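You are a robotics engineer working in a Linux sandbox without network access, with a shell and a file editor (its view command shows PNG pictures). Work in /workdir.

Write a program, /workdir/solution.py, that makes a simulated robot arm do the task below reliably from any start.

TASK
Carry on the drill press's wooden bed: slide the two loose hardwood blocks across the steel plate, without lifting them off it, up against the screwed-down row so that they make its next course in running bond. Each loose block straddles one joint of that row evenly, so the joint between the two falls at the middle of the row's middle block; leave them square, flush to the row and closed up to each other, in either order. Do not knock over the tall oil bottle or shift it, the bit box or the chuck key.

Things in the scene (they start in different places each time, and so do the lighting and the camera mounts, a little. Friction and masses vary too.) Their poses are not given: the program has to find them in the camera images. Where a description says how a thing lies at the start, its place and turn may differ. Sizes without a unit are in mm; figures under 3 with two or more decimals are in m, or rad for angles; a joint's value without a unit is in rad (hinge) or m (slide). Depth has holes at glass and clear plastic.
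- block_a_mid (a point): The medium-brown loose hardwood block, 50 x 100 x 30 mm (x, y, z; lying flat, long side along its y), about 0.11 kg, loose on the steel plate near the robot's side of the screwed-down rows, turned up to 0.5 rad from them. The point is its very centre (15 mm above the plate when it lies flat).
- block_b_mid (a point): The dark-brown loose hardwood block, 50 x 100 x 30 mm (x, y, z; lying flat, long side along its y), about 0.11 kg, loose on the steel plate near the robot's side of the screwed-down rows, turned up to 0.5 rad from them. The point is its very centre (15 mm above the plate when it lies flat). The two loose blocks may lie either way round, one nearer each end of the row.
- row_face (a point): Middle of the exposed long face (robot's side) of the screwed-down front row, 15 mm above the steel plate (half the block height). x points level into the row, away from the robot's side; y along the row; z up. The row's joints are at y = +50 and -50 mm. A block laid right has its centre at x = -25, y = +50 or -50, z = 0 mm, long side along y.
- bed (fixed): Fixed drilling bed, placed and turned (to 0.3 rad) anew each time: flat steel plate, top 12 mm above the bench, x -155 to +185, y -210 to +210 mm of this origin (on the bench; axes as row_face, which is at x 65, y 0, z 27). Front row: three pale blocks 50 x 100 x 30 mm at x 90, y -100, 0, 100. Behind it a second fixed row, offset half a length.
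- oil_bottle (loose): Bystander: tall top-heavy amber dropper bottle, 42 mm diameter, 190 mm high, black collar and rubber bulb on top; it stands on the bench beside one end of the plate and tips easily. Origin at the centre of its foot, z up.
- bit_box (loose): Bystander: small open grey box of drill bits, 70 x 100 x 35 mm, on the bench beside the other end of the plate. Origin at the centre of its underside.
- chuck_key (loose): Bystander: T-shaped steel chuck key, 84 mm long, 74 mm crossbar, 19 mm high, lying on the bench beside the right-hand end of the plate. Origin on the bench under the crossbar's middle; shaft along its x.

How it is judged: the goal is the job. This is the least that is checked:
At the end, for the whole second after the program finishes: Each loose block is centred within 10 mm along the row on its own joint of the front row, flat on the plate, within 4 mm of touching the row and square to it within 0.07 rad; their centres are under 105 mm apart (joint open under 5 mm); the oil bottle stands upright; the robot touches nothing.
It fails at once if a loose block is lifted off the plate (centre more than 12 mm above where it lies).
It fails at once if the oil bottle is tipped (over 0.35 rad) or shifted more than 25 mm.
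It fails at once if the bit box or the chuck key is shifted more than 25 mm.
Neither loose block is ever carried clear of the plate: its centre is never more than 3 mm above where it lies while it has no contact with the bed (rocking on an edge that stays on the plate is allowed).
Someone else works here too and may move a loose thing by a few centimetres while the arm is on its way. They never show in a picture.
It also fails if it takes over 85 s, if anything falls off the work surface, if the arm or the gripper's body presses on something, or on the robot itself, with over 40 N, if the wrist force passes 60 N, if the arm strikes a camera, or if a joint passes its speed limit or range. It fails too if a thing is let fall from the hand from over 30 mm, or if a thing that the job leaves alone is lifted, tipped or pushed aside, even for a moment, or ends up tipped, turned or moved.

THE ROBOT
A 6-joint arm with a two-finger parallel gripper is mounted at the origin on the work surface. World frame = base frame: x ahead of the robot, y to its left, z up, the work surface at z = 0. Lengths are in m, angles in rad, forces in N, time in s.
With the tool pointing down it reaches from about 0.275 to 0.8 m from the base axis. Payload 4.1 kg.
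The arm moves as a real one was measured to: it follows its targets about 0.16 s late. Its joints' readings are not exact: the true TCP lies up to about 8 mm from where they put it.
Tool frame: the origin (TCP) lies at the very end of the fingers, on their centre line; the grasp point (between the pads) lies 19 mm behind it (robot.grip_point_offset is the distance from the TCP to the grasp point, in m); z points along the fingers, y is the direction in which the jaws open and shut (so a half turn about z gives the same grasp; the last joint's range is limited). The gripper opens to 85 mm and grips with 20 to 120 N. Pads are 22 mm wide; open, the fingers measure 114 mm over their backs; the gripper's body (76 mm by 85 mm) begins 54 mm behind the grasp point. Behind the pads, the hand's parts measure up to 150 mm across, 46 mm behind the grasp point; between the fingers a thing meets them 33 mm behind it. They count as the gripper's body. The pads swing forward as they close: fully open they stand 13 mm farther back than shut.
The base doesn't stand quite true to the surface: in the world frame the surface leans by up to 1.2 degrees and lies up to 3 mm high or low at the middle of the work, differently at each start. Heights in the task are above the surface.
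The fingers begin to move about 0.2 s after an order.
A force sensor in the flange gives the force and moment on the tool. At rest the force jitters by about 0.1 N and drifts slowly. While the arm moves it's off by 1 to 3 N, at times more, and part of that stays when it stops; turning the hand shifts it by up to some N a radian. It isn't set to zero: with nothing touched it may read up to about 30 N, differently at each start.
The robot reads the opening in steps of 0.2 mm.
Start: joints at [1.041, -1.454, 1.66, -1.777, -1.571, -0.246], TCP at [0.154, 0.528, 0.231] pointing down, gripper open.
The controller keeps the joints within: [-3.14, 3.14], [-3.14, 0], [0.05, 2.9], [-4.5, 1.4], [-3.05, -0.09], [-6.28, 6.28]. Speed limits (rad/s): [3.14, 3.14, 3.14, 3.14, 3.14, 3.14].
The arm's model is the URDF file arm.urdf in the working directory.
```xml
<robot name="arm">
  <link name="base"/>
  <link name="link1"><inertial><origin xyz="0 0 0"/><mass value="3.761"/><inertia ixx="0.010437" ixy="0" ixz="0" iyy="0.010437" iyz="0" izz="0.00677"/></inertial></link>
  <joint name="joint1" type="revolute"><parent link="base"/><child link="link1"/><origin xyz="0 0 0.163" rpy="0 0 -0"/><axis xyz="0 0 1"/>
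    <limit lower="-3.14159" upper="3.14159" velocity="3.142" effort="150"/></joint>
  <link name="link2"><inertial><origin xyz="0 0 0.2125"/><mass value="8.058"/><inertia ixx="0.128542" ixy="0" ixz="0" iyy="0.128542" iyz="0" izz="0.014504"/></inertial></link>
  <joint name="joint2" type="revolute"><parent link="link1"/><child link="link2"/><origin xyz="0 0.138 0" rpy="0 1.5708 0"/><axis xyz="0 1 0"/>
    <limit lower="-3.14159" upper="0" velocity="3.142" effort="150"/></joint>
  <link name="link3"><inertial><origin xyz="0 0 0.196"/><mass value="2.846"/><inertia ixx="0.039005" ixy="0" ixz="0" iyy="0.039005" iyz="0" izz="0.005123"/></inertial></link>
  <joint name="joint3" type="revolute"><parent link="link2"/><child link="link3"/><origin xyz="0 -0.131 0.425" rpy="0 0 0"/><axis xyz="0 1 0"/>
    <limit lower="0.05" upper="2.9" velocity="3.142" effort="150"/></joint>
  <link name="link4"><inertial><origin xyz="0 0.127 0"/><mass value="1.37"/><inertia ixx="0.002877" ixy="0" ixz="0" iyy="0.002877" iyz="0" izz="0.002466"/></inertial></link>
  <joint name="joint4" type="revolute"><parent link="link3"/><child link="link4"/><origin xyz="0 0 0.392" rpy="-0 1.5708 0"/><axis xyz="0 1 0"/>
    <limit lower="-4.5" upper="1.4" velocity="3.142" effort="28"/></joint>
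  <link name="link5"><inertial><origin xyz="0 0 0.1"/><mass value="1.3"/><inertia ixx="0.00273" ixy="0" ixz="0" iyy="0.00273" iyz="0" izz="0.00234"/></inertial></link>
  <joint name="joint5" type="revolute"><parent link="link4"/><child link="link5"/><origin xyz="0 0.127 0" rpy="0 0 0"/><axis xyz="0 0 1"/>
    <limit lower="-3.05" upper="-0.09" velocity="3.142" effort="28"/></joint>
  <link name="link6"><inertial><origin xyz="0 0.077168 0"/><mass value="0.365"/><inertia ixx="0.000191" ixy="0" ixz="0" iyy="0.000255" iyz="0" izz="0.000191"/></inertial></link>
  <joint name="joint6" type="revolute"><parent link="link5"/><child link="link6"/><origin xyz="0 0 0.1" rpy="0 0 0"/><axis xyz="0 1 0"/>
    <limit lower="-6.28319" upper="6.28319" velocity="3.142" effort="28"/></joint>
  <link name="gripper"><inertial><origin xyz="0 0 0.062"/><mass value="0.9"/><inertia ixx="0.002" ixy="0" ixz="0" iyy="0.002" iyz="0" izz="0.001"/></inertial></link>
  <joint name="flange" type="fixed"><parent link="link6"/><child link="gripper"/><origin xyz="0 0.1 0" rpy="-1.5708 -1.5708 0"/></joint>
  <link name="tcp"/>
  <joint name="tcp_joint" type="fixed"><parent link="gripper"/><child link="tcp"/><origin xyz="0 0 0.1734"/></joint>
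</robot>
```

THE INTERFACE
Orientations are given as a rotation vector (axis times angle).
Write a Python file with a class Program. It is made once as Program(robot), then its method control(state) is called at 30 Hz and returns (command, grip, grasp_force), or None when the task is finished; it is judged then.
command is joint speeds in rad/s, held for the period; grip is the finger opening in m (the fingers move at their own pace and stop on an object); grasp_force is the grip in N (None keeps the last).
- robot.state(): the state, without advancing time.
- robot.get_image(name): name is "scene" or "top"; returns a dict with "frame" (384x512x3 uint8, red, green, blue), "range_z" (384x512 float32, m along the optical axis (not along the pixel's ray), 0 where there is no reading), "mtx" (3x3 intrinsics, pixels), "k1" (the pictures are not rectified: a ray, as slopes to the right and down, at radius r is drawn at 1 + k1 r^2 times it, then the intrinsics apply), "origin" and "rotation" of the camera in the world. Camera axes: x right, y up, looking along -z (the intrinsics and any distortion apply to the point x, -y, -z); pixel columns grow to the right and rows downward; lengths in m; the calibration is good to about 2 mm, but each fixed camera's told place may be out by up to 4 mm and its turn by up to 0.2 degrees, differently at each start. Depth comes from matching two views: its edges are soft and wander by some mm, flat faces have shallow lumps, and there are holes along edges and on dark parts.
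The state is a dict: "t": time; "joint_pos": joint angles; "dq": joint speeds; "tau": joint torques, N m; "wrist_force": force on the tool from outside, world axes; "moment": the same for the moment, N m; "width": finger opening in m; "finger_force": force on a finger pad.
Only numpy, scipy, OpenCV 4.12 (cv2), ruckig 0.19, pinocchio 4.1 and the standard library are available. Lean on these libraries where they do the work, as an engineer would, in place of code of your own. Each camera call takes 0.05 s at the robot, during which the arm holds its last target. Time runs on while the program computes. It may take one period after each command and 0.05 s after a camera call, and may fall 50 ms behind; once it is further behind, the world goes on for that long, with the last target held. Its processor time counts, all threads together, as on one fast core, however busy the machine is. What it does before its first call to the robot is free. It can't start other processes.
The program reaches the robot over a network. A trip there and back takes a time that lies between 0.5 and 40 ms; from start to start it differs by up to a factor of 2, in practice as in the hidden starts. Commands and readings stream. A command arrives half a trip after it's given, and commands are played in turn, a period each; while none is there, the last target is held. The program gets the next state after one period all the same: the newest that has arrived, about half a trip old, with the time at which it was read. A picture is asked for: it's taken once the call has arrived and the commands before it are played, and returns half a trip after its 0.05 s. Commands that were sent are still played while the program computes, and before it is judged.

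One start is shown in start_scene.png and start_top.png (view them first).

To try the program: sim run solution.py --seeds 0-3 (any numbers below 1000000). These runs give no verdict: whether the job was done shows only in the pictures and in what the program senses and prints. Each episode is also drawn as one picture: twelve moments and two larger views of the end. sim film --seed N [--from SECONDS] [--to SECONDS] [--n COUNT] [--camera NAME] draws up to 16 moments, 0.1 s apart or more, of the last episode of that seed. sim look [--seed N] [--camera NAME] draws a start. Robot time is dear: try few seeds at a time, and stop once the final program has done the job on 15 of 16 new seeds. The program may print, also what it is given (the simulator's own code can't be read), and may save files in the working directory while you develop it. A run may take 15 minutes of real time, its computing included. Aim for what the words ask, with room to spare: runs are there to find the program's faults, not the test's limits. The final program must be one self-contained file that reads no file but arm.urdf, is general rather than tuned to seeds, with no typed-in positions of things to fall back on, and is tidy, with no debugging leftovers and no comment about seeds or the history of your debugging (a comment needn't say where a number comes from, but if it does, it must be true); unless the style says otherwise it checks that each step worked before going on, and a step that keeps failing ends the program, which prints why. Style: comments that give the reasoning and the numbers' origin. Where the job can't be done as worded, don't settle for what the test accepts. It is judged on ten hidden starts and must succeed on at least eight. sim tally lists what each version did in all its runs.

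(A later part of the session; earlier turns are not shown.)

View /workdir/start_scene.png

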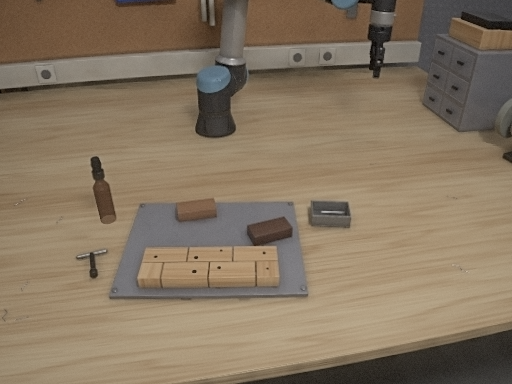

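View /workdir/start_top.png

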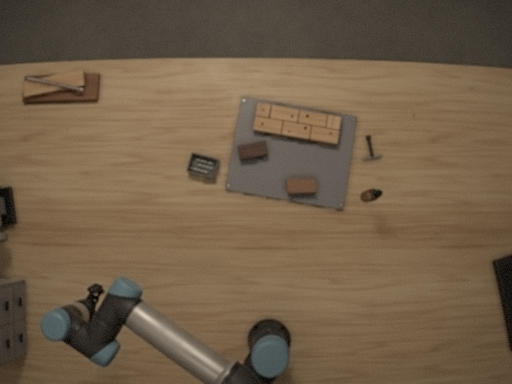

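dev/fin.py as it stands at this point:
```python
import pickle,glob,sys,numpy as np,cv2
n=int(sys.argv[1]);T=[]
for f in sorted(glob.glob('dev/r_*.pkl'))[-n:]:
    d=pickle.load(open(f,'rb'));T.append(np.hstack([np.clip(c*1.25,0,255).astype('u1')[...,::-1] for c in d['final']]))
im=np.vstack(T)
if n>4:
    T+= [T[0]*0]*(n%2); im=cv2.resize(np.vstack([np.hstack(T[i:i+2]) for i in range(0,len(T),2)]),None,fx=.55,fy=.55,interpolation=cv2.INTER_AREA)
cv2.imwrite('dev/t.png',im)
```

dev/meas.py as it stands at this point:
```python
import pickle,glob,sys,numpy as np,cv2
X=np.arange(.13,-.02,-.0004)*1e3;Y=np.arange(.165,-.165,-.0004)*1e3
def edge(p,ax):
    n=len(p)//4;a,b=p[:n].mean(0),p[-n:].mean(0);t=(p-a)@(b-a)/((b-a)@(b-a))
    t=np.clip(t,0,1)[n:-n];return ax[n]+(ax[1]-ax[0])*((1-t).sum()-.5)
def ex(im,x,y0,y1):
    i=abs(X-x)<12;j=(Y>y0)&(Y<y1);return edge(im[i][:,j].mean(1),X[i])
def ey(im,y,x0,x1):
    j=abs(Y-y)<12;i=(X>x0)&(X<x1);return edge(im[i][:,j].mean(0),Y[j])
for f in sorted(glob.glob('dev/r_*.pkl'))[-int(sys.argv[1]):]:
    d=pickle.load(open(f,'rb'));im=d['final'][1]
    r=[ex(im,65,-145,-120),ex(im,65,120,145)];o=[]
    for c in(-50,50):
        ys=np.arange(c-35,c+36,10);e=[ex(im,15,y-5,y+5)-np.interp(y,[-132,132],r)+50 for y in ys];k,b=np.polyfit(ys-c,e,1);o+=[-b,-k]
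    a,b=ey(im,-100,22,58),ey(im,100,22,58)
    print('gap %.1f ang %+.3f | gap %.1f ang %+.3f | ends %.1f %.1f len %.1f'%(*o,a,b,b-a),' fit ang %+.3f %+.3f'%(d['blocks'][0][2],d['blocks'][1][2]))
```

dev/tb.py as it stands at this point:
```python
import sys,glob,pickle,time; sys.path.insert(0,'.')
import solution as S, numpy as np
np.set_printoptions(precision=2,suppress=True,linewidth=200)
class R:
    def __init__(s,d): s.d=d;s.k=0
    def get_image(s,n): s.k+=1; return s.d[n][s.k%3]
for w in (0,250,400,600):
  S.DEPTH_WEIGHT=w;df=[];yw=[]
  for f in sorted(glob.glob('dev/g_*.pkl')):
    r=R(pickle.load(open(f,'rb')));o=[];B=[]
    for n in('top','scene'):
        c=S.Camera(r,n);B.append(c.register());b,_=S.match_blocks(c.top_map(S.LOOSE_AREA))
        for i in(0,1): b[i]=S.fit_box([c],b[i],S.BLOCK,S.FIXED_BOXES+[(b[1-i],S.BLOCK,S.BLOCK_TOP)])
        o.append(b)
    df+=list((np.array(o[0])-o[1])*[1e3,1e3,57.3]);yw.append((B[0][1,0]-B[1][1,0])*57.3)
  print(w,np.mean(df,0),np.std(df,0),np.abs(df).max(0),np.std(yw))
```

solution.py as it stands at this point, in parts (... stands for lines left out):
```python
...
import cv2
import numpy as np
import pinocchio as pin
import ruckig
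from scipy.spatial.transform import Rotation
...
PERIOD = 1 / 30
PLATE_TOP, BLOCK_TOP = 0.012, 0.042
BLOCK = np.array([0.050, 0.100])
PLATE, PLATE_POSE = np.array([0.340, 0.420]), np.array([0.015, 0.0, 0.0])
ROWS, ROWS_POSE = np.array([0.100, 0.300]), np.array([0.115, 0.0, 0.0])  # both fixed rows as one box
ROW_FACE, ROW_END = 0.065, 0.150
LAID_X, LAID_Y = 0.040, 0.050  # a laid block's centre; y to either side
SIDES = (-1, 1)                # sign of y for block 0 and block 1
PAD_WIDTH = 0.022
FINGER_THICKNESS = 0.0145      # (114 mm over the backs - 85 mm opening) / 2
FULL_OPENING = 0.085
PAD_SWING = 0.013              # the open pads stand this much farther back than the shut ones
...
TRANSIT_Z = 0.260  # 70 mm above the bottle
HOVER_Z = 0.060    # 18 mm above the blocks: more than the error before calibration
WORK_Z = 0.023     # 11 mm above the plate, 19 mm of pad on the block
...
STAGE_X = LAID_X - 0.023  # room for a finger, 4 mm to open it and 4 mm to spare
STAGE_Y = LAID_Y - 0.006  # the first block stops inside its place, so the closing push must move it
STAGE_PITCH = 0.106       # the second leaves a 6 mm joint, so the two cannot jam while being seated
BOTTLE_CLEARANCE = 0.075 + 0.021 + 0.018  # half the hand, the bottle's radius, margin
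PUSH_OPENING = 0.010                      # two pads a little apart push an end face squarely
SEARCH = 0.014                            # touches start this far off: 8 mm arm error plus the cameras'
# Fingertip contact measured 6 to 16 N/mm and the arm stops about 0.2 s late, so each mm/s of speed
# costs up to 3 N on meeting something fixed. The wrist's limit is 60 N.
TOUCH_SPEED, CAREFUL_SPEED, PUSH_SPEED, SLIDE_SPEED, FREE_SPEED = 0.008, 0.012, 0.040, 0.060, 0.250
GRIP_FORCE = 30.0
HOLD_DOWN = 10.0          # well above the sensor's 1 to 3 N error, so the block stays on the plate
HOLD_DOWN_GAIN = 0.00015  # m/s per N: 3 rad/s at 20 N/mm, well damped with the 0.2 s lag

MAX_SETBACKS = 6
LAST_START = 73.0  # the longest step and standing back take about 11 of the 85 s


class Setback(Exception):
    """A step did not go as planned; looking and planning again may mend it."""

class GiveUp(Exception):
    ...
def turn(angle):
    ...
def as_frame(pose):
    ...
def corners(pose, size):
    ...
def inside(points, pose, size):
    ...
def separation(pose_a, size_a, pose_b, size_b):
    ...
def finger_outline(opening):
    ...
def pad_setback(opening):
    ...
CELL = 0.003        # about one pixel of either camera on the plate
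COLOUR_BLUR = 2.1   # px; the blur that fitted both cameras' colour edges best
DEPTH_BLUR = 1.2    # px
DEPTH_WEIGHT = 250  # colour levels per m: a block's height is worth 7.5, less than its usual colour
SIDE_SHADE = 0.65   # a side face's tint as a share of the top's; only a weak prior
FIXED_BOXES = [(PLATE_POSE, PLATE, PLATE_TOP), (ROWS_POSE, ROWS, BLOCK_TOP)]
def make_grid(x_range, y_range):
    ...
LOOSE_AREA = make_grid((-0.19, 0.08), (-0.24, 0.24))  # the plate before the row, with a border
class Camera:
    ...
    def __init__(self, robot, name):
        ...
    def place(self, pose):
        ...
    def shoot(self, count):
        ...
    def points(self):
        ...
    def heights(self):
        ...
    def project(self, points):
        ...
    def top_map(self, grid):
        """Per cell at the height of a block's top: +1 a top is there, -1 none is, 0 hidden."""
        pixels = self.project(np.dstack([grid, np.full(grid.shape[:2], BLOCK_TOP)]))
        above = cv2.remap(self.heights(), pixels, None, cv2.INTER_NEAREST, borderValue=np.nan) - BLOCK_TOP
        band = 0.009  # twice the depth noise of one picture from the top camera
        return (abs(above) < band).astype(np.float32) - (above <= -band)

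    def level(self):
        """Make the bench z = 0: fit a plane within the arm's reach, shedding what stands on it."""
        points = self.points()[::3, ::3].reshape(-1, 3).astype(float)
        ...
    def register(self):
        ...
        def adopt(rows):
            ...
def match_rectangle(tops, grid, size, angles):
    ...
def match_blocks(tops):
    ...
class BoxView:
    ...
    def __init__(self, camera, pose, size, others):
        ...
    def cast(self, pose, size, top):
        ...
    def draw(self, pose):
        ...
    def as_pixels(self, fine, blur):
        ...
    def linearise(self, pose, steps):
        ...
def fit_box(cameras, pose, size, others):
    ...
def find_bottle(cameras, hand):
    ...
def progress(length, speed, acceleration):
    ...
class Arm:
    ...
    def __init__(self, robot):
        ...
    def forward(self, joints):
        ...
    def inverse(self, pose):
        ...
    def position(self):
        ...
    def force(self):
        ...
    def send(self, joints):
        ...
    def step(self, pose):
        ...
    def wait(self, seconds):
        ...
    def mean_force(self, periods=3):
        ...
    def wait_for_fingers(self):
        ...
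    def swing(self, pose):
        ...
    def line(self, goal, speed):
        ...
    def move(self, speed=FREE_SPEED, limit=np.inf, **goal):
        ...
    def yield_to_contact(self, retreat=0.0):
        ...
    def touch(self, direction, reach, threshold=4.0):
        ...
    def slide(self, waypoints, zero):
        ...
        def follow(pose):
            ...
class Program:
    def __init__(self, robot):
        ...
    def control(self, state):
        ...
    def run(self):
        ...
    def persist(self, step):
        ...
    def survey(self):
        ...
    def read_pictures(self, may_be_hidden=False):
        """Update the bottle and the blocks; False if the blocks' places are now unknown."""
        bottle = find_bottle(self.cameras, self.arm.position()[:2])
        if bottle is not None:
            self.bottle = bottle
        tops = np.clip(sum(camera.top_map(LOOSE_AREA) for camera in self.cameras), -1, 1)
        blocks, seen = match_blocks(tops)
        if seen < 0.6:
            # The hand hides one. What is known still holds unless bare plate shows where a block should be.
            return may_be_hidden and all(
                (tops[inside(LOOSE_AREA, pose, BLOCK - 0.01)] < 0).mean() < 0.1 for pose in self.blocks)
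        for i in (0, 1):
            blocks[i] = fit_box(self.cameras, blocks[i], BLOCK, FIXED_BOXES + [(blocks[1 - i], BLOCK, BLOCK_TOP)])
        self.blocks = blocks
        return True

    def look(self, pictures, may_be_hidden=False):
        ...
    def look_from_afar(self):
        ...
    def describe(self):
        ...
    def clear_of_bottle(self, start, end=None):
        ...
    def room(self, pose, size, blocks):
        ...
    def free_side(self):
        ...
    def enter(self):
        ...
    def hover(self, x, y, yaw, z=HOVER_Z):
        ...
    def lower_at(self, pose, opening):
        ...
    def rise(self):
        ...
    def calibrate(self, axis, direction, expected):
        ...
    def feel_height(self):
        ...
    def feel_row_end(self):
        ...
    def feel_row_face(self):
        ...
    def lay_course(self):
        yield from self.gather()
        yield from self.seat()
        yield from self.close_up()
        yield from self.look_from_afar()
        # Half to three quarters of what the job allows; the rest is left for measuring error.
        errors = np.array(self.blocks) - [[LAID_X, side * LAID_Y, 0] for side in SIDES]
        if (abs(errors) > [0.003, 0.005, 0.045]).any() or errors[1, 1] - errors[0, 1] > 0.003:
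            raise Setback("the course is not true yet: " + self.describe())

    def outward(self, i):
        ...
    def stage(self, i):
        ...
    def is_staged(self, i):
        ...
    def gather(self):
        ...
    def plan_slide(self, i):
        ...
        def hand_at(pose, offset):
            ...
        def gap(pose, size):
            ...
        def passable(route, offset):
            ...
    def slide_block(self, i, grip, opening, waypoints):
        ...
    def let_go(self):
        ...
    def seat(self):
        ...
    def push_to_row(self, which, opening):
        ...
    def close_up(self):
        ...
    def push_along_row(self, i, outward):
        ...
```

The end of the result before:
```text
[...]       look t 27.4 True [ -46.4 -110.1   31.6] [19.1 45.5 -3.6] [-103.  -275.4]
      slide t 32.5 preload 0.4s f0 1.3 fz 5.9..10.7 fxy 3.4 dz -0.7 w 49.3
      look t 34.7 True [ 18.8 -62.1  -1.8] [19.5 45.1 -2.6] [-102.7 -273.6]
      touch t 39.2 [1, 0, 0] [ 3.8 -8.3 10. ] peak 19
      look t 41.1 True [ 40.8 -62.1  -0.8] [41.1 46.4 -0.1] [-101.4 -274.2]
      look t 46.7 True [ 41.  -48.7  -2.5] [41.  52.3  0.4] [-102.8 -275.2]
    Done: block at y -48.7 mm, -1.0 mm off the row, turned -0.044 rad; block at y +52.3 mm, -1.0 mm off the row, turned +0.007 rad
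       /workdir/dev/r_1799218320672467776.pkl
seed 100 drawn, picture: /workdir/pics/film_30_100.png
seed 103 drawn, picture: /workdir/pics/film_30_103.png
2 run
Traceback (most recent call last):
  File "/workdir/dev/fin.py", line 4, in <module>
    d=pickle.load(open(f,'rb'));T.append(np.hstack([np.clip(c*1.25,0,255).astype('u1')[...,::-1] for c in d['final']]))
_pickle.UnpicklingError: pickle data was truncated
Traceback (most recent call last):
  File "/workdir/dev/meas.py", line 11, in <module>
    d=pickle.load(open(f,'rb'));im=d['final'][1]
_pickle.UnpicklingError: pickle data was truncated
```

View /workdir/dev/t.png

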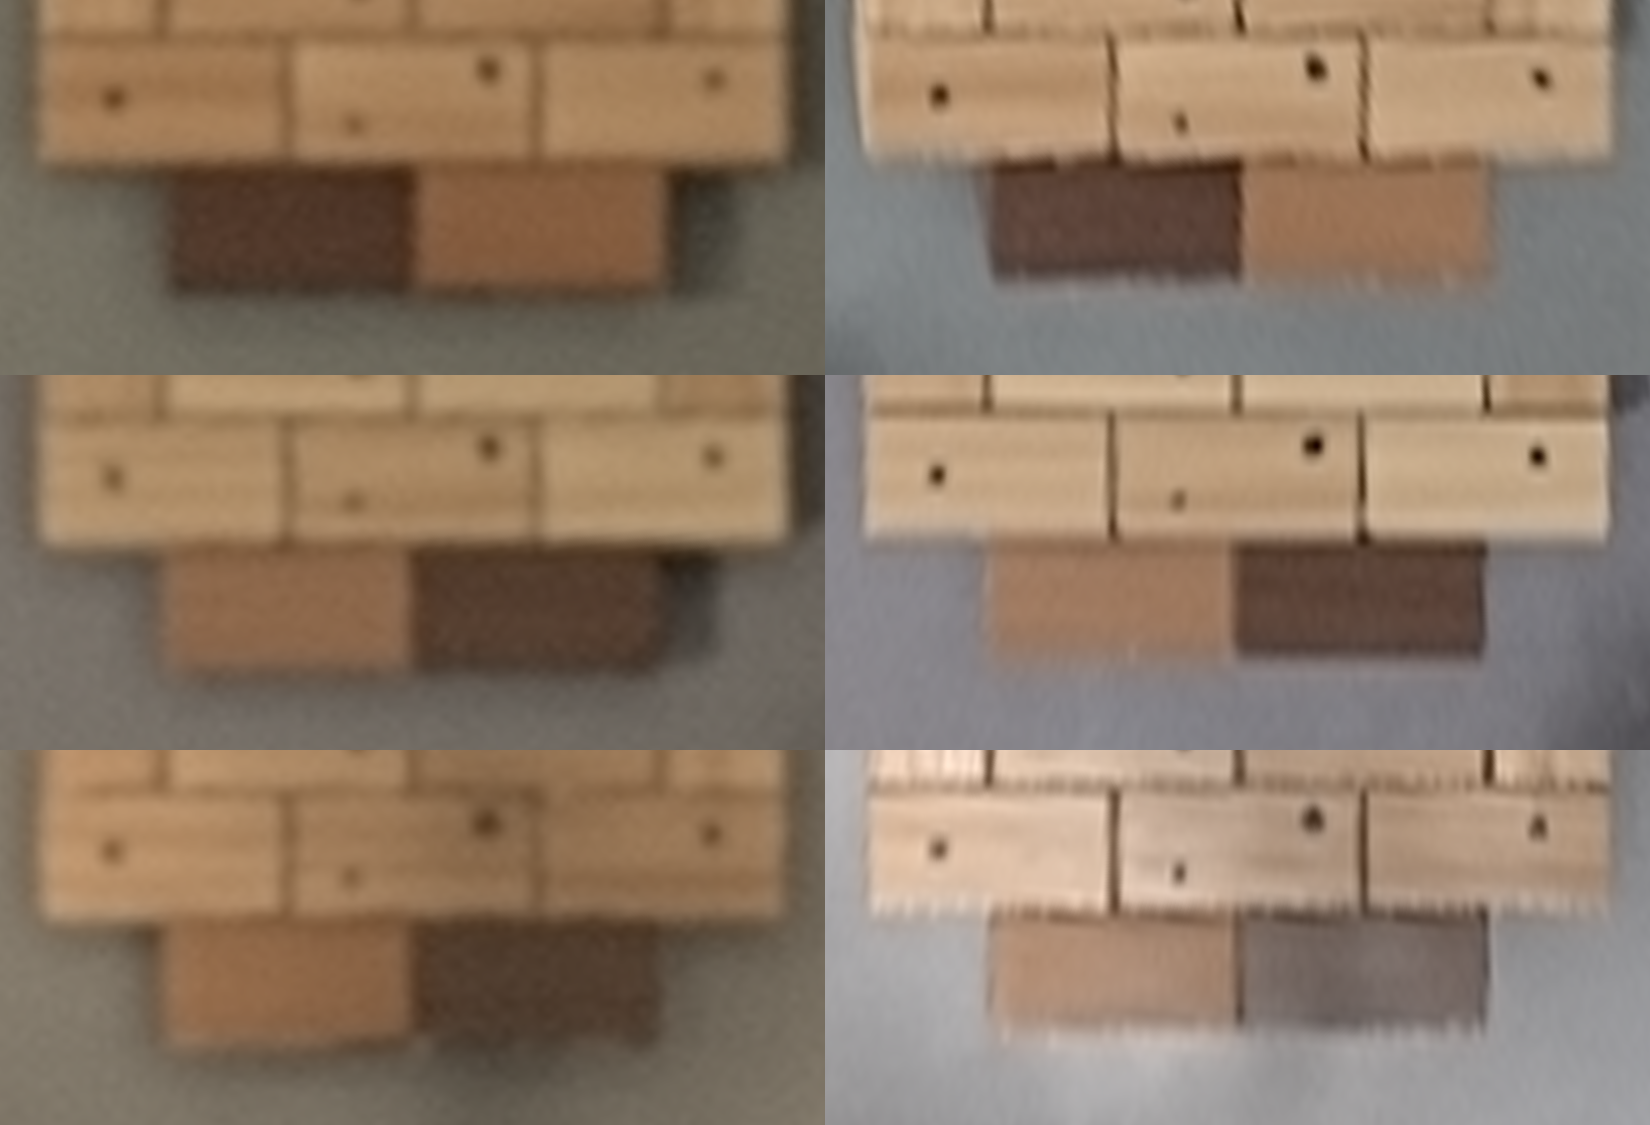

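```bash
cd /workdir; ls -la dev/r_17992183*; cat > dev/salv.py <<'E'
import pickle,sys,glob,numpy as np,cv2; sys.path.insert(0,'.')
import solution as S
def load(f):
    u=pickle._Unpickler(open(f,'rb'))
    try:u.load()
    except Exception as e: pass
    return [v for v in u.memo.values() if isinstance(v,tuple) and len(v)==3 and all(isinstance(a,np.ndarray) for a in v) and v[2].shape==(4,4)]
d=pickle.load(open(sorted(glob.glob('dev/g_*'))[0],'rb'))
class R:
    def get_image(s,n): return d[n][0]
def cams(L,k):
    o=[]
    for j,n in enumerate(('top','scene')):
        c=S.Camera(R(),n);c.colour,c.depth,p=L[2*k+j];c.place(p)
        c0=L[j];c.colour,c.depth=c0[:2];P=c.points();m=S.inside(P[...,:2],S.PLATE_POSE,S.PLATE-.03)&(abs(P[...,2]-.012)<.004);r,g,b=c.colour[m].mean(0);c.plate_grey=r/(g+b)
        c.colour,c.depth=L[2*k+j][:2];o.append(c)
    return o
if __name__=='__main__':
  np.set_printoptions(precision=1,suppress=True)
  T=[]
  for f in sorted(glob.glob('dev/r_17992183*')):
    L=load(f);print(len(L));pickle.dump(L,open(f.replace('r_','L_'),'wb'));k=len(L)//2-1;C=cams(L,k)
    g=np.dstack(np.meshgrid(np.arange(.13,-.02,-.0004),np.arange(.165,-.165,-.0004),indexing='ij'))
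    fin=[cv2.remap(c.colour,c.project(np.dstack([g,np.full(g.shape[:2],.042)])),None,cv2.INTER_CUBIC) for c in C]
    for cs in (C[:1],C[1:],C):
        b,_=S.match_blocks(np.clip(sum(c.top_map(S.LOOSE_AREA) for c in cs),-1,1));print('rough',*[x*[1e3,1e3,57.3] for x in b])
        for rep in range(2):
            for i in(0,1): b[i]=S.fit_box(cs,b[i],S.BLOCK,S.FIXED_BOXES+[(b[1-i],S.BLOCK,S.BLOCK_TOP)])
            print('   ',*[x*[1e3,1e3,57.3] for x in b])
    pickle.dump(dict(final=fin,blocks=b),open(f.replace('r_','r_9'),'wb'))
E
python3 dev/salv.py; rm dev/r_17992183*; python3 dev/fin.py 2; python3 dev/meas.py 2
```

View /workdir/dev/t.png

```text
-rw-r--r-- 1 agent agent 67108864 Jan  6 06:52 dev/r_1799218320672467776.pkl
-rw-r--r-- 1 agent agent 67108864 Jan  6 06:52 dev/r_1799218329509137619.pkl
16
rough [ 41.  -45.   -5.7] [41.  54.  -5.7]
    [ 40.6 -48.2  -1.5] [40.2 52.2  0.6]
    [ 40.7 -49.   -1.3] [40.1 52.2  0.6]
rough [ 38. -48.   0.] [38. 54.  0.]
    [ 41.4 -48.1  -1.8] [42.2 52.4 -0.1]
    [ 41.4 -47.8  -1.2] [42.1 52.4 -0.1]
rough [ 38. -48.   0.] [38. 51.  0.]
    [ 41.  -48.7  -2.4] [41.  52.3  0.4]
    [ 41.  -48.3  -1.6] [41.  52.4  0.5]
16
rough [ 38. -45.   0.] [38. 51.  0.]
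    [ 40.4 -47.9  -1.2] [40.1 51.6 -0.6]
    [ 40.4 -47.8  -0.7] [40.1 51.6 -0.6]
rough [ 38. -48.   0.] [38. 51.  0.]
    [ 41.1 -48.3   2. ] [41.8 48.8 -0.5]
    [ 41.1 -48.1   2.1] [41.8 48.8 -0.6]
rough [ 38. -45.   0.] [38. 51.  0.]
    [ 40.6 -48.2   0.4] [40.9 49.9  0.3]
    [ 40.7 -48.2   1.2] [40.9 49.9  0.3]
gap -1.4 ang +0.010 | gap -0.4 ang -0.008 | ends -100.2 101.8 len 202.0  fit ang -0.027 +0.009
gap -0.1 ang +0.005 | gap -1.0 ang +0.005 | ends -99.2 102.9 len 202.1  fit ang +0.022 +0.005
```

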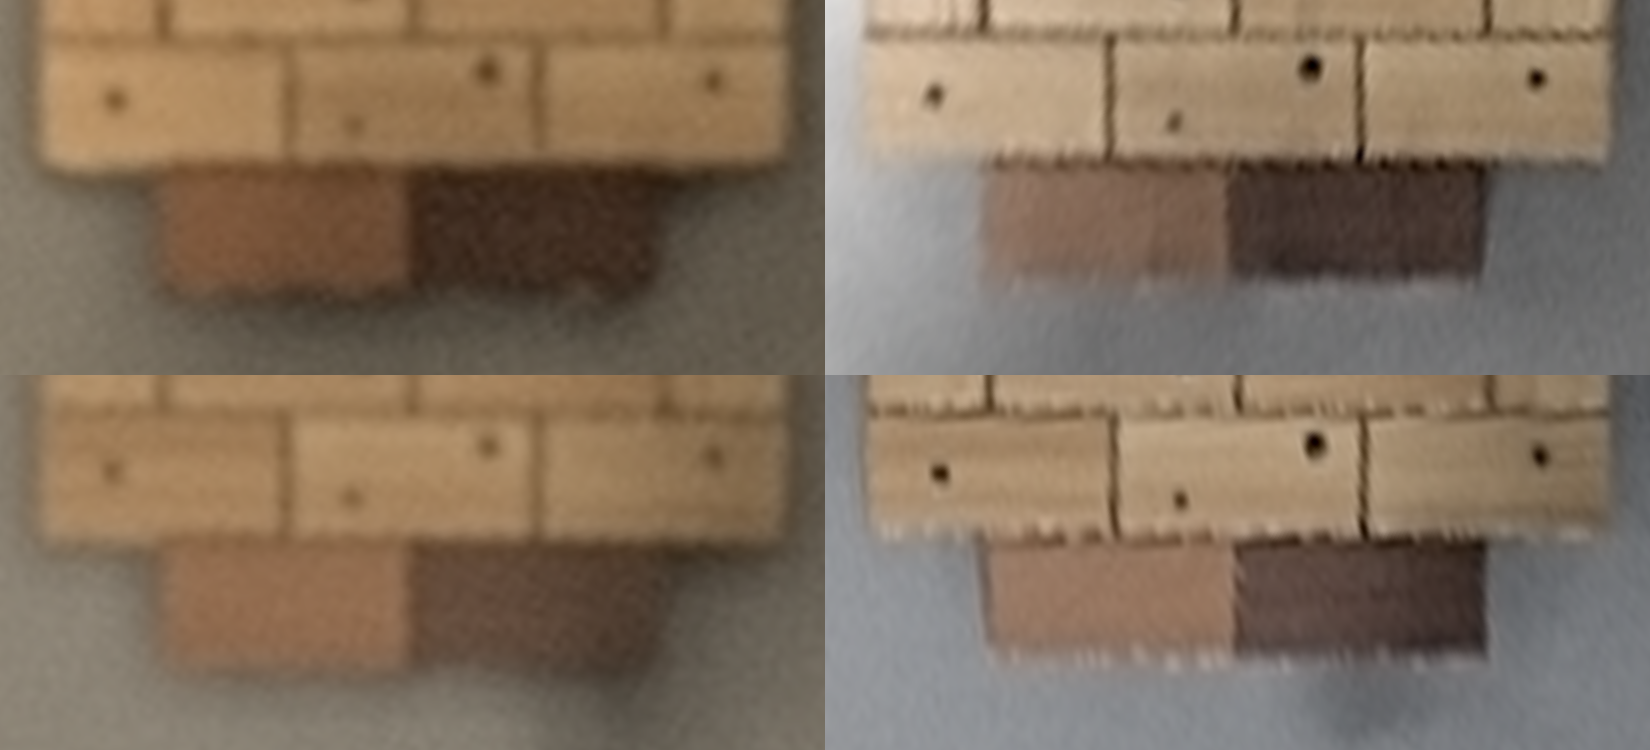

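```bash
cd /workdir; cat > dev/rob.py <<'E'
import sys; sys.path.insert(0,'dev')
from salv import *
np.set_printoptions(precision=1,suppress=True,linewidth=200)
rng=np.random.default_rng(0)
for f in sorted(glob.glob('dev/L_*')):
    L=pickle.load(open(f,'rb'))
    for k in range(1,len(L)//2):
        C=cams(L,k);D=[c.depth for c in C];o=[];sv=[]
        for rep in range(8):
            for c,dd in zip(C,D): c.depth=(dd+rng.normal(0,.002,dd.shape)).astype('f4')
            b,seen=S.match_blocks(np.clip(sum(c.top_map(S.LOOSE_AREA) for c in C),-1,1));sv.append(seen);r=np.array(b)
            for i in(0,1): b[i]=S.fit_box(C,b[i],S.BLOCK,S.FIXED_BOXES+[(b[1-i],S.BLOCK,S.BLOCK_TOP)])
            o.append(np.r_[(np.array(b)*[1e3,1e3,57.3]).ravel(),(r*[1e3,1e3,57.3]).ravel()])
        print(k,'seen %.2f'%np.mean(sv),np.mean(o,0)[:6],'ptp',np.ptp(o,axis=0)[:6],'rough off',np.abs(np.array(o)[:,6:]-np.array(o)[:,:6]).max(0))
E
OMP_NUM_THREADS=1 python3 dev/rob.py; sim film --seed 100 --from 18 --to 21 --n 4 >/dev/null
```

```text
1 seen 0.90 [ -44.7 -113.2   31.5   -3.4   99.2    6.5] ptp [0.2 0.1 0.2 0.4 0.2 0.5] rough off [1.8 0.9 2.9 8.5 0.3 6.9]
2 seen 0.87 [ -45.  -112.8   31.8   -0.9   97.6    8.7] ptp [0.1 0.1 0.2 0.1 0.1 0.2] rough off [2.  1.9 3.2 2.9 1.6 2.8]
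3 seen 0.84 [ -44.9 -113.    31.3   -1.5   98.6    9.2] ptp [0.2 0.2 0.4 0.2 0.1 0.3] rough off [2.  2.  3.2 6.6 0.5 9.3]
4 seen 0.84 [ -46.4 -110.1   31.6   19.1   45.5   -3.5] ptp [0.  0.1 0.2 0.  0.  0.1] rough off [9.4 7.  8.6 0.9 0.5 2.3]
5 seen 0.90 [ 18.8 -62.1  -1.7  19.6  45.1  -2.5] ptp [0.2 0.1 0.7 0.1 0.1 0.3] rough off [1.3 1.  2.  2.6 0.1 3.4]
6 seen 0.80 [ 40.8 -62.1  -0.9  41.   46.4  -0.1] ptp [0.1 0.1 0.1 0.1 0.1 0.2] rough off [2.8 1.  0.9 0.1 1.5 5.7]
7 seen 0.86 [ 41.  -48.6  -2.4  41.1  52.3   0.4] ptp [0.1 0.1 0.3 0.1 0.1 0.1] rough off [3.  0.7 3.3 3.1 1.4 6.2]
1 seen 0.82 [-43.5 -84.2 -26.9 -41.5 116.9  11.7] ptp [0.1 0.4 0.1 0.  0.1 0.1] rough off [3.6 3.4 4.  1.6 0.1 5.4]
2 seen 0.46 [-43.  -84.5 -26.5 -48.1 114.8  13.9] ptp [0.1 0.1 0.2 0.3 0.1 0.3] rough off [ 3.   3.5  3.7 17.3  2.2  2.6]
3 seen 0.78 [-43.5 -84.8 -26.1 -41.6 116.7  11.9] ptp [0.4 0.3 0.4 0.1 0.2 0.2] rough off [12.7  3.8  8.5  1.6  0.4  5.2]
4 seen 0.82 [ 18.7 -44.7   1.8 -42.6 116.2  12.4] ptp [0.1 0.1 0.1 0.1 0.  0.2] rough off [1.7 2.7 1.9 8.7 0.9 1.1]
5 seen 0.89 [ 18.8 -44.    1.3  18.9  62.5   1.1] ptp [0.2 0.3 0.2 0.1 0.1 0.1] rough off [4.2 4.7 1.4 1.1 0.5 4.7]
6 seen 0.89 [ 41.4 -44.9   1.7  41.9  61.3   4.9] ptp [0.1 0.6 0.3 1.7 1.3 4.1] rough off [3.5 3.  2.  4.6 5.  6.7]
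7 seen 0.85 [ 40.7 -47.8   0.7  40.9  49.9   0.3] ptp [0.2 1.5 1.1 0.1 0.1 0.1] rough off [2.8 3.2 1.5 2.9 4.2 0.3]
```

```bash
cd /workdir; python3 - <<'E'
s=open('solution.py').read()
def rep(a,b):
    global s
    assert s.count(a)==1,a
    s=s.replace(a,b)
rep('''        pixels = self.project(np.dstack([grid, np.full(grid.shape[:2], BLOCK_TOP)]))
        above = cv2.remap(self.heights(), pixels, None, cv2.INTER_NEAREST, borderValue=np.nan) - BLOCK_TOP
        band = 0.009  # twice the depth noise of one picture from the top camera
''','''        band = 0.009  # twice the depth noise of one picture from the top camera
        # A slanting view takes the band's depth of the near face for top too. Looking half that
        # depth lower shares the excess between the near and the far edge.
        pixels = self.project(np.dstack([grid, np.full(grid.shape[:2], BLOCK_TOP - band / 2)]))
        above = cv2.remap(self.heights(), pixels, None, cv2.INTER_NEAREST, borderValue=np.nan) - BLOCK_TOP
''')
rep('''        for i in (0, 1):
            blocks[i] = fit_box''','''        for i in (0, 1, 0):  # the first again, now that its neighbour is placed well
            blocks[i] = fit_box''')
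rep("MAX_SETBACKS = 6","MAX_SETBACKS = 8")
rep('''        if (abs(errors) > [0.003, 0.005, 0.045]).any() or errors[1, 1] - errors[0, 1] > 0.003:''','''        gap, joint = -errors[:, 0].min(), errors[1, 1] - errors[0, 1]
        if gap > 0.0025 or joint > 0.003 or (abs(errors[:, 1:]) > [0.005, 0.05]).any():''')
open('solution.py','w').write(s)
E
sed -i 's/for i in(0,1): b/for i in(0,1,0): b/' dev/rob.py; OMP_NUM_THREADS=1 python3 dev/rob.py; sed -i 's/(0,250,400,600)/(250,)/' dev/tb.py;  OMP_NUM_THREADS=1 python3 dev/tb.py
```

```text
1 seen 0.90 [ -44.7 -113.2   31.5   -3.6   99.3    6.2] ptp [0.1 0.1 0.2 0.6 0.2 1. ] rough off [1.7 0.8 3.1 2.9 2.8 6.7]
2 seen 0.91 [ -45.  -112.8   32.    -0.8   97.6    8.9] ptp [0.1 0.1 0.1 0.1 0.1 0.1] rough off [1.  1.9 2.5 0.2 1.6 2.6]
3 seen 0.85 [ -44.9 -113.    31.3   -1.6   98.6    9.4] ptp [0.3 0.2 0.5 0.2 0.1 0.2] rough off [ 2.   1.1  3.3  0.7  3.4 15.3]
4 seen 0.85 [ -46.4 -110.    31.8   19.1   45.5   -3.5] ptp [0.1 0.1 0.2 0.  0.  0.1] rough off [3.4 4.1 8.4 0.9 0.5 2.3]
5 seen 0.91 [ 20.1 -60.5   2.8  19.8  44.8  -1.8] ptp [0.2 0.4 0.8 0.1 0.3 0.5] rough off [9.3 2.7 3.2 2.9 0.3 9.9]
6 seen 0.79 [ 41.3 -61.2  -0.2  40.9  46.5   0.1] ptp [0.1 0.4 0.3 0.  0.1 0.2] rough off [3.3 2.  0.3 3.  1.5 0.2]
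7 seen 0.86 [ 41.  -48.4  -1.6  41.1  52.3   0.4] ptp [0.  0.  0.1 0.1 0.1 0.1] rough off [3.1 0.4 1.6 3.1 1.4 0.5]
1 seen 0.82 [-43.2 -84.  -26.7 -41.6 116.9  11.7] ptp [0.1 0.2 0.2 0.  0.1 0.1] rough off [0.2 3.  3.9 1.5 0.1 0.3]
2 seen 0.47 [-42.8 -84.3 -26.3 -47.8 114.7  13.8] ptp [0.1 0.1 0.2 0.2 0.5 0.4] rough off [ 2.7  3.3  3.5 16.6  2.3  8.3]
3 seen 0.79 [-43.4 -84.8 -26.2 -41.6 116.7  11.9] ptp [0.1 0.1 0.3 0.1 0.1 0.2] rough off [6.4 3.8 3.4 1.6 0.4 0.5]
4 seen 0.83 [ 18.6 -44.7   1.8 -42.9 116.1  12.7] ptp [0.  0.1 0.1 0.1 0.  0.2] rough off [1.6 2.7 3.9 5.9 0.9 1.3]
5 seen 0.92 [ 18.8 -44.    1.3  19.   62.5   1.1] ptp [0.2 0.2 0.1 0.1 0.1 0.2] rough off [1.9 2.  1.3 5.  0.6 1.2]
6 seen 0.96 [ 41.4 -45.1   1.8  42.1  61.1   4.6] ptp [0.1 0.2 0.7 0.7 1.1 5. ] rough off [3.4 0.2 2.2 4.4 2.4 7.2]
7 seen 0.88 [ 40.7 -48.1   1.2  40.9  49.9   0.3] ptp [0.1 0.1 0.1 0.  0.1 0.1] rough off [2.8 3.2 1.3 2.9 4.2 0.4]
250 [-0.29 -0.04  0.28] [1.37 1.07 0.96] [2.53 1.98 2.54] 0.4000472262144593
```

```bash
cd /workdir; sim run solution.py --seeds 2000-2007 | grep -v drawn
```

```text
seed 2000: ran (49.61 s, 0.47 s of it while the program computed)
  peaks (forces smoothed over 0.04 s; joint_speed as a share of its limit): {'wrist_N': 23.05, 'joint_speed': 0.6}
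  printed:
    Done: block at y -49.3 mm, -0.1 mm off the row, turned +0.014 rad; block at y +51.1 mm, -0.7 mm off the row, turned -0.006 rad
seed 2001: ran (48.94 s, 0.44 s of it while the program computed)
  peaks (forces smoothed over 0.04 s; joint_speed as a share of its limit): {'wrist_N': 22.38, 'joint_speed': 0.55}
  printed:
    Done: block at y -49.9 mm, -0.7 mm off the row, turned -0.012 rad; block at y +49.6 mm, -0.3 mm off the row, turned -0.005 rad
seed 2002: ran (48.2 s, 0.53 s of it while the program computed)
  peaks (forces smoothed over 0.04 s; joint_speed as a share of its limit): {'wrist_N': 19.09, 'joint_speed': 0.61}
  printed:
    Done: block at y -49.4 mm, -1.8 mm off the row, turned +0.016 rad; block at y +50.2 mm, -1.5 mm off the row, turned -0.010 rad
seed 2003: ran (49.34 s, 0.41 s of it while the program computed)
  peaks (forces smoothed over 0.04 s; joint_speed as a share of its limit): {'wrist_N': 19.03, 'joint_speed': 0.54}
  printed:
    Done: block at y -49.1 mm, -0.3 mm off the row, turned -0.012 rad; block at y +50.2 mm, -1.1 mm off the row, turned -0.008 rad
seed 2004: ran (47.48 s, 0.45 s of it while the program computed)
  peaks (forces smoothed over 0.04 s; joint_speed as a share of its limit): {'wrist_N': 19.86, 'joint_speed': 0.52}
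  printed:
    Done: block at y -48.6 mm, 0.1 mm off the row, turned +0.001 rad; block at y +50.2 mm, 0.4 mm off the row, turned -0.001 rad
seed 2005: ran (49.57 s, 0.39 s of it while the program computed)
  peaks (forces smoothed over 0.04 s; joint_speed as a share of its limit): {'wrist_N': 19.67, 'joint_speed': 0.57}
  printed:
    Done: block at y -49.6 mm, -1.6 mm off the row, turned -0.009 rad; block at y +49.3 mm, -1.2 mm off the row, turned -0.004 rad
seed 2006: ran (49.63 s, 0.44 s of it while the program computed)
  peaks (forces smoothed over 0.04 s; joint_speed as a share of its limit): {'wrist_N': 19.75, 'joint_speed': 0.6}
  printed:
    Done: block at y -49.1 mm, -1.0 mm off the row, turned -0.009 rad; block at y +49.6 mm, -1.7 mm off the row, turned +0.000 rad
seed 2007: ran (48.46 s, 0.41 s of it while the program computed)
  peaks (forces smoothed over 0.04 s; joint_speed as a share of its limit): {'wrist_N': 21.98, 'joint_speed': 0.58}
  printed:
    Done: block at y -47.1 mm, -2.0 mm off the row, turned -0.007 rad; block at y +52.1 mm, -1.3 mm off the row, turned +0.004 rad
8 run
```

```bash
cd /workdir; sim run solution.py --seeds 2008-2015 | grep -v drawn; python3 - <<'E'
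import cv2,glob,numpy as np
A=[];B=[]
for s in range(2000,2016):
    im=cv2.imread(sorted(glob.glob(f'pics/film_*_{s}.png'))[-1])
    a=cv2.resize(im[:225,:300],(600,450),interpolation=cv2.INTER_CUBIC)[150:390,40:500];b=im[675:,600:][150:390,40:500]
    t=np.vstack([a,b]).copy();cv2.putText(t,str(s),(4,18),0,.6,(0,255,255),2);A.append(t)
cv2.imwrite('dev/t.png',np.vstack([np.hstack(A[i:i+4]) for i in range(0,16,4)]))
E
sim tally
```

View /workdir/dev/t.png

```text
seed 2008: ran (47.93 s, 0.33 s of it while the program computed)
  peaks (forces smoothed over 0.04 s; joint_speed as a share of its limit): {'wrist_N': 19.49, 'joint_speed': 0.56}
  printed:
    Done: block at y -49.3 mm, -0.2 mm off the row, turned +0.014 rad; block at y +49.6 mm, -0.3 mm off the row, turned -0.003 rad
seed 2009: ran (49.58 s, 0.52 s of it while the program computed)
  peaks (forces smoothed over 0.04 s; joint_speed as a share of its limit): {'wrist_N': 17.91, 'joint_speed': 0.53}
  printed:
    Done: block at y -50.7 mm, -1.3 mm off the row, turned -0.012 rad; block at y +49.6 mm, -0.4 mm off the row, turned -0.004 rad
seed 2010: ran (47.97 s, 0.42 s of it while the program computed)
  peaks (forces smoothed over 0.04 s; joint_speed as a share of its limit): {'wrist_N': 23.44, 'joint_speed': 0.6}
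  printed:
    Done: block at y -49.2 mm, -1.2 mm off the row, turned -0.010 rad; block at y +50.2 mm, -0.3 mm off the row, turned -0.007 rad
seed 2011: ran (48.18 s, 0.57 s of it while the program computed)
  peaks (forces smoothed over 0.04 s; joint_speed as a share of its limit): {'wrist_N': 19.27, 'joint_speed': 0.59}
  printed:
    Done: block at y -48.1 mm, -0.9 mm off the row, turned +0.001 rad; block at y +50.4 mm, -0.5 mm off the row, turned -0.028 rad
seed 2012: ran (49.57 s, 0.7 s of it while the program computed)
  peaks (forces smoothed over 0.04 s; joint_speed as a share of its limit): {'wrist_N': 19.02, 'joint_speed': 0.63}
  printed:
    Done: block at y -49.6 mm, -0.9 mm off the row, turned -0.031 rad; block at y +50.8 mm, -0.0 mm off the row, turned -0.013 rad
seed 2013: ran (49.33 s, 0.4 s of it while the program computed)
  peaks (forces smoothed over 0.04 s; joint_speed as a share of its limit): {'wrist_N': 18.45, 'joint_speed': 0.56}
  printed:
    Done: block at y -50.1 mm, -1.3 mm off the row, turned -0.007 rad; block at y +49.5 mm, -1.4 mm off the row, turned +0.011 rad
seed 2014: ran (50.44 s, 0.42 s of it while the program computed)
  peaks (forces smoothed over 0.04 s; joint_speed as a share of its limit): {'wrist_N': 18.26, 'joint_speed': 0.58}
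  printed:
    Done: block at y -48.6 mm, -1.7 mm off the row, turned +0.004 rad; block at y +50.1 mm, -1.3 mm off the row, turned -0.002 rad
seed 2015: ran (49.92 s, 0.37 s of it while the program computed)
  peaks (forces smoothed over 0.04 s; joint_speed as a share of its limit): {'wrist_N': 19.37, 'joint_speed': 0.53}
  printed:
    Done: block at y -49.6 mm, -1.3 mm off the row, turned -0.021 rad; block at y +48.8 mm, -0.4 mm off the row, turned -0.043 rad
8 run
version 1, dev/grab.py: 8 runs, on seeds 0-7; peak wrist force 0 N, highest fall 0 mm, largest shift of a thing to be left alone 0 mm
version 2, dev/exp.py: 1 runs, on seeds 0; peak wrist force 20 N, highest fall 0 mm, largest shift of a thing to be left alone 0 mm
version 3, dev/dbg.py: 8 runs, on seeds 0-7; peak wrist force 25 N, highest fall 0 mm, largest shift of a thing to be left alone 0 mm
version 4, dev/stressA.py: 2 runs, on seeds 2,5; peak wrist force 22 N, highest fall 0 mm, largest shift of a thing to be left alone 0 mm
version 5, dev/stressC.py: 1 runs, on seeds 6; peak wrist force 28 N, highest fall 0 mm, largest shift of a thing to be left alone 0 mm
version 6, solution.py: 8 runs, on seeds 100-107; peak wrist force 22 N, highest fall 0 mm, largest shift of a thing to be left alone 0 mm
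version 7, dev/dbg.py: 2 runs, on seeds 100,103; peak wrist force 20 N, highest fall 0 mm, largest shift of a thing to be left alone 0 mm
version 8, solution.py as it stands: 16 runs, on seeds 2000-2015; peak wrist force 23 N, highest fall 0 mm, largest shift of a thing to be left alone 0 mm
```

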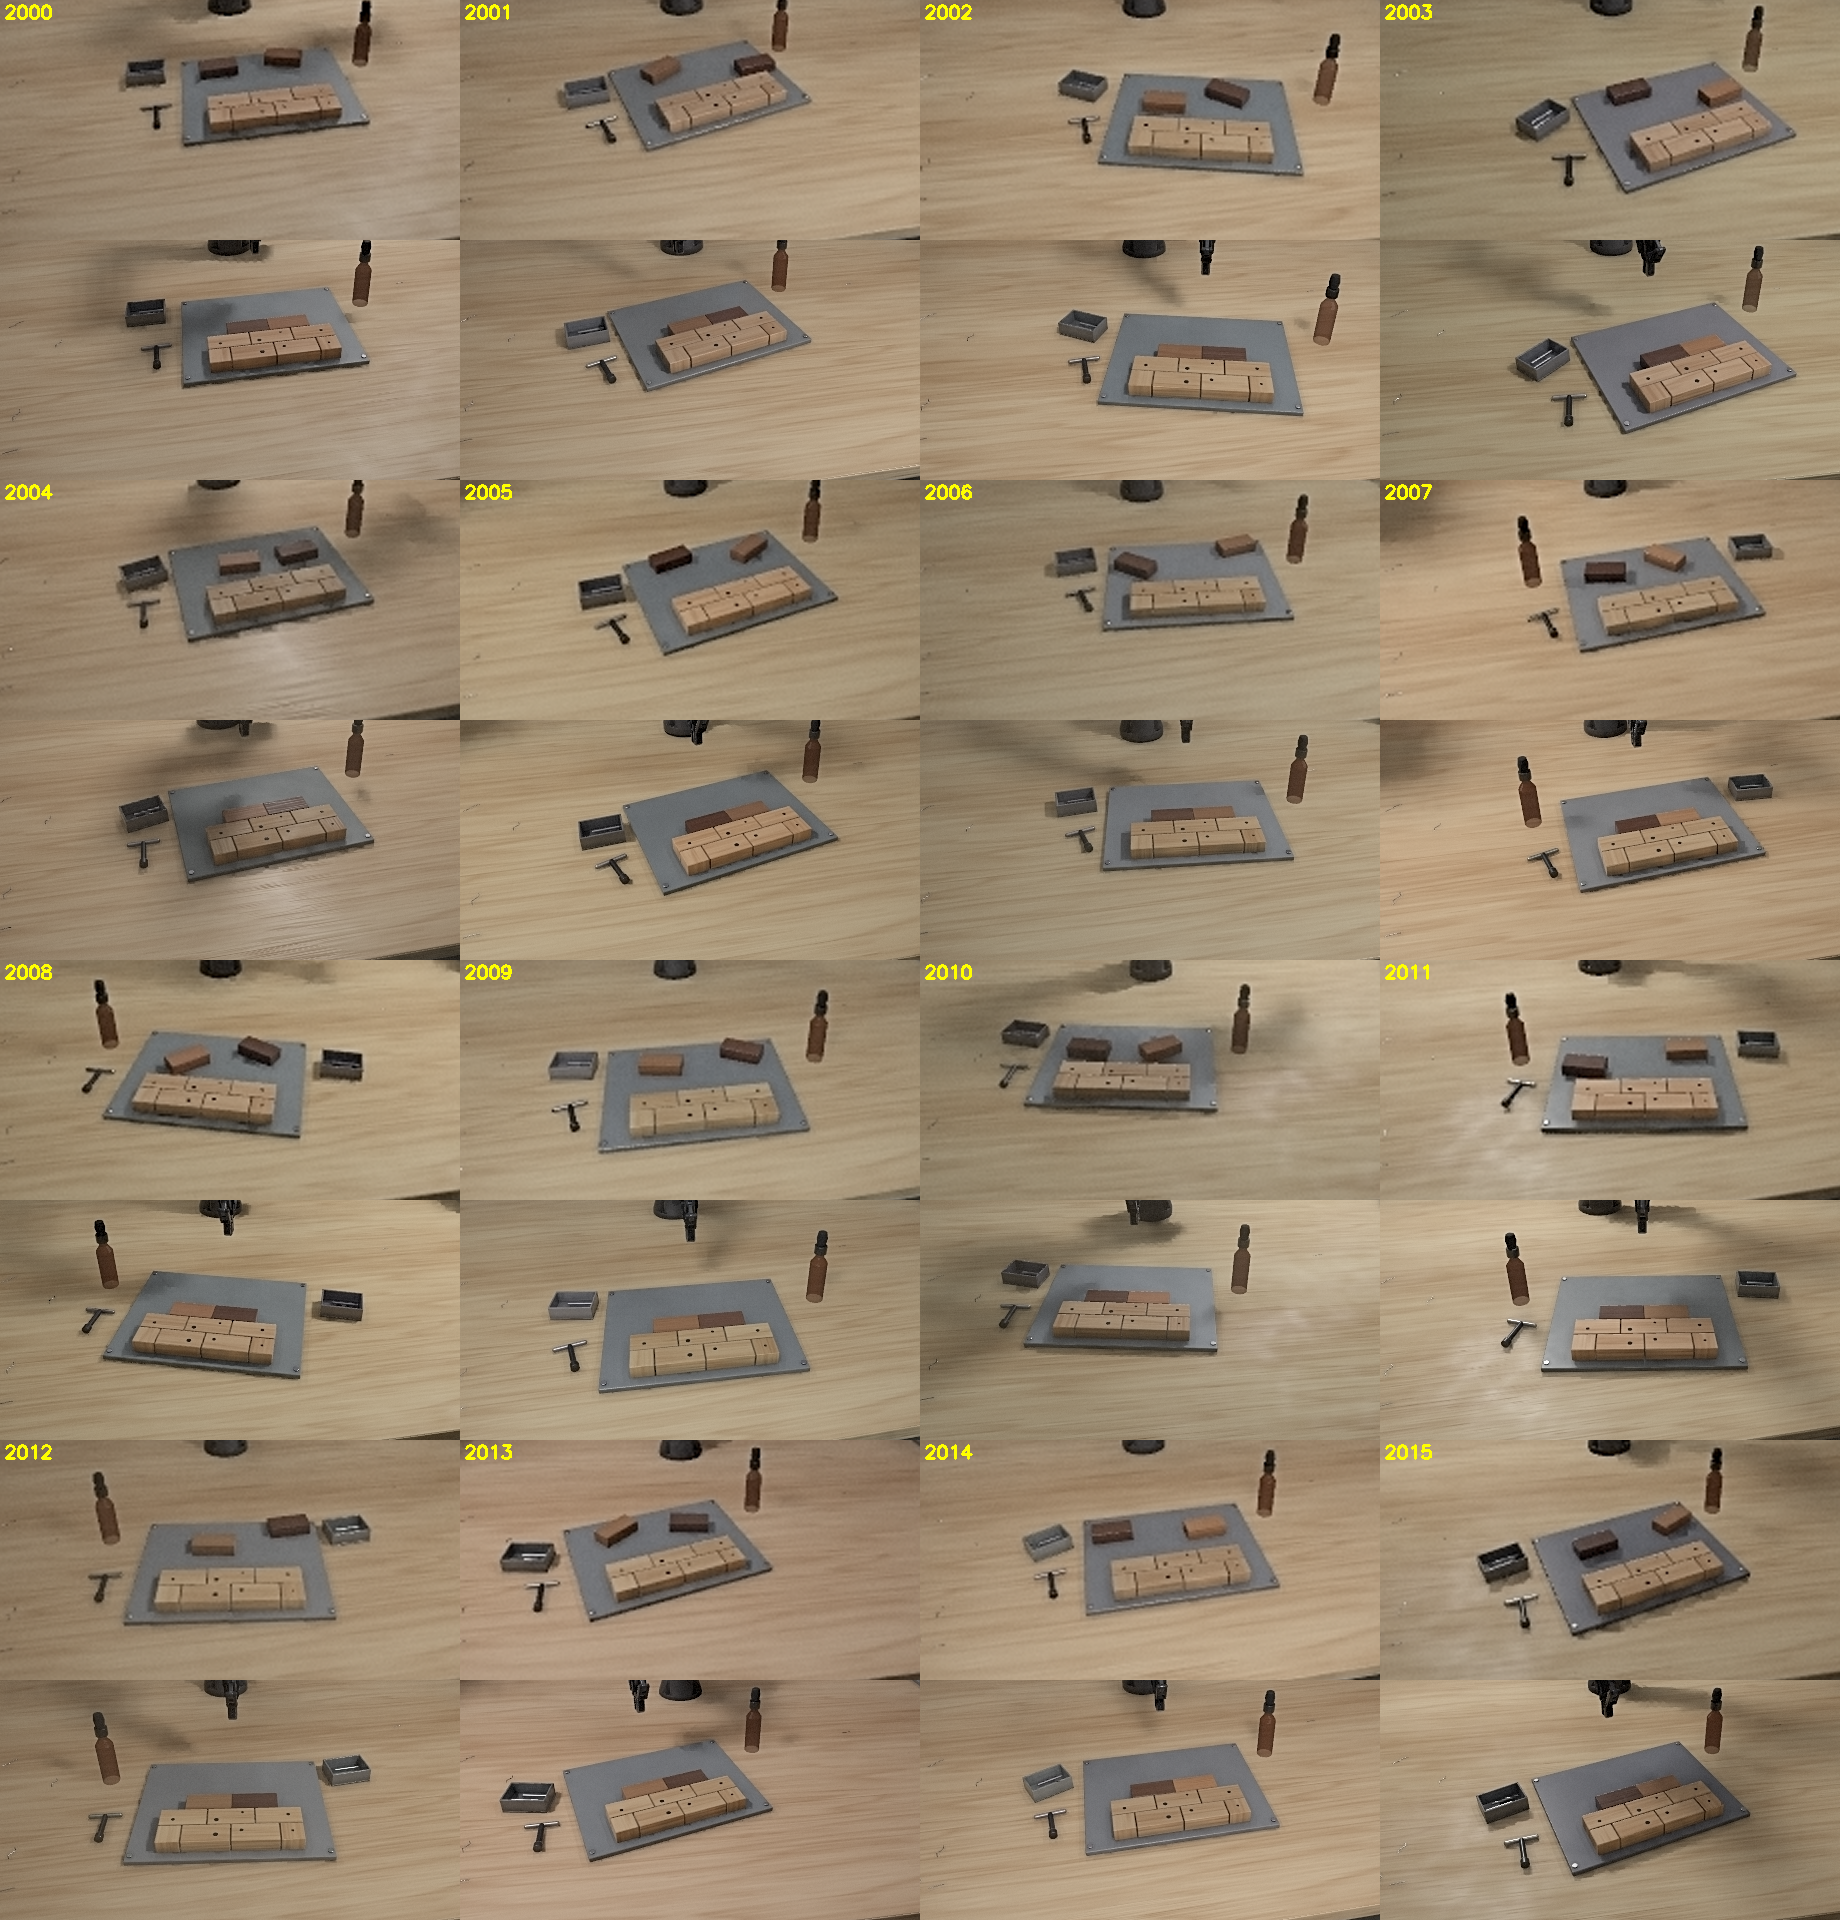

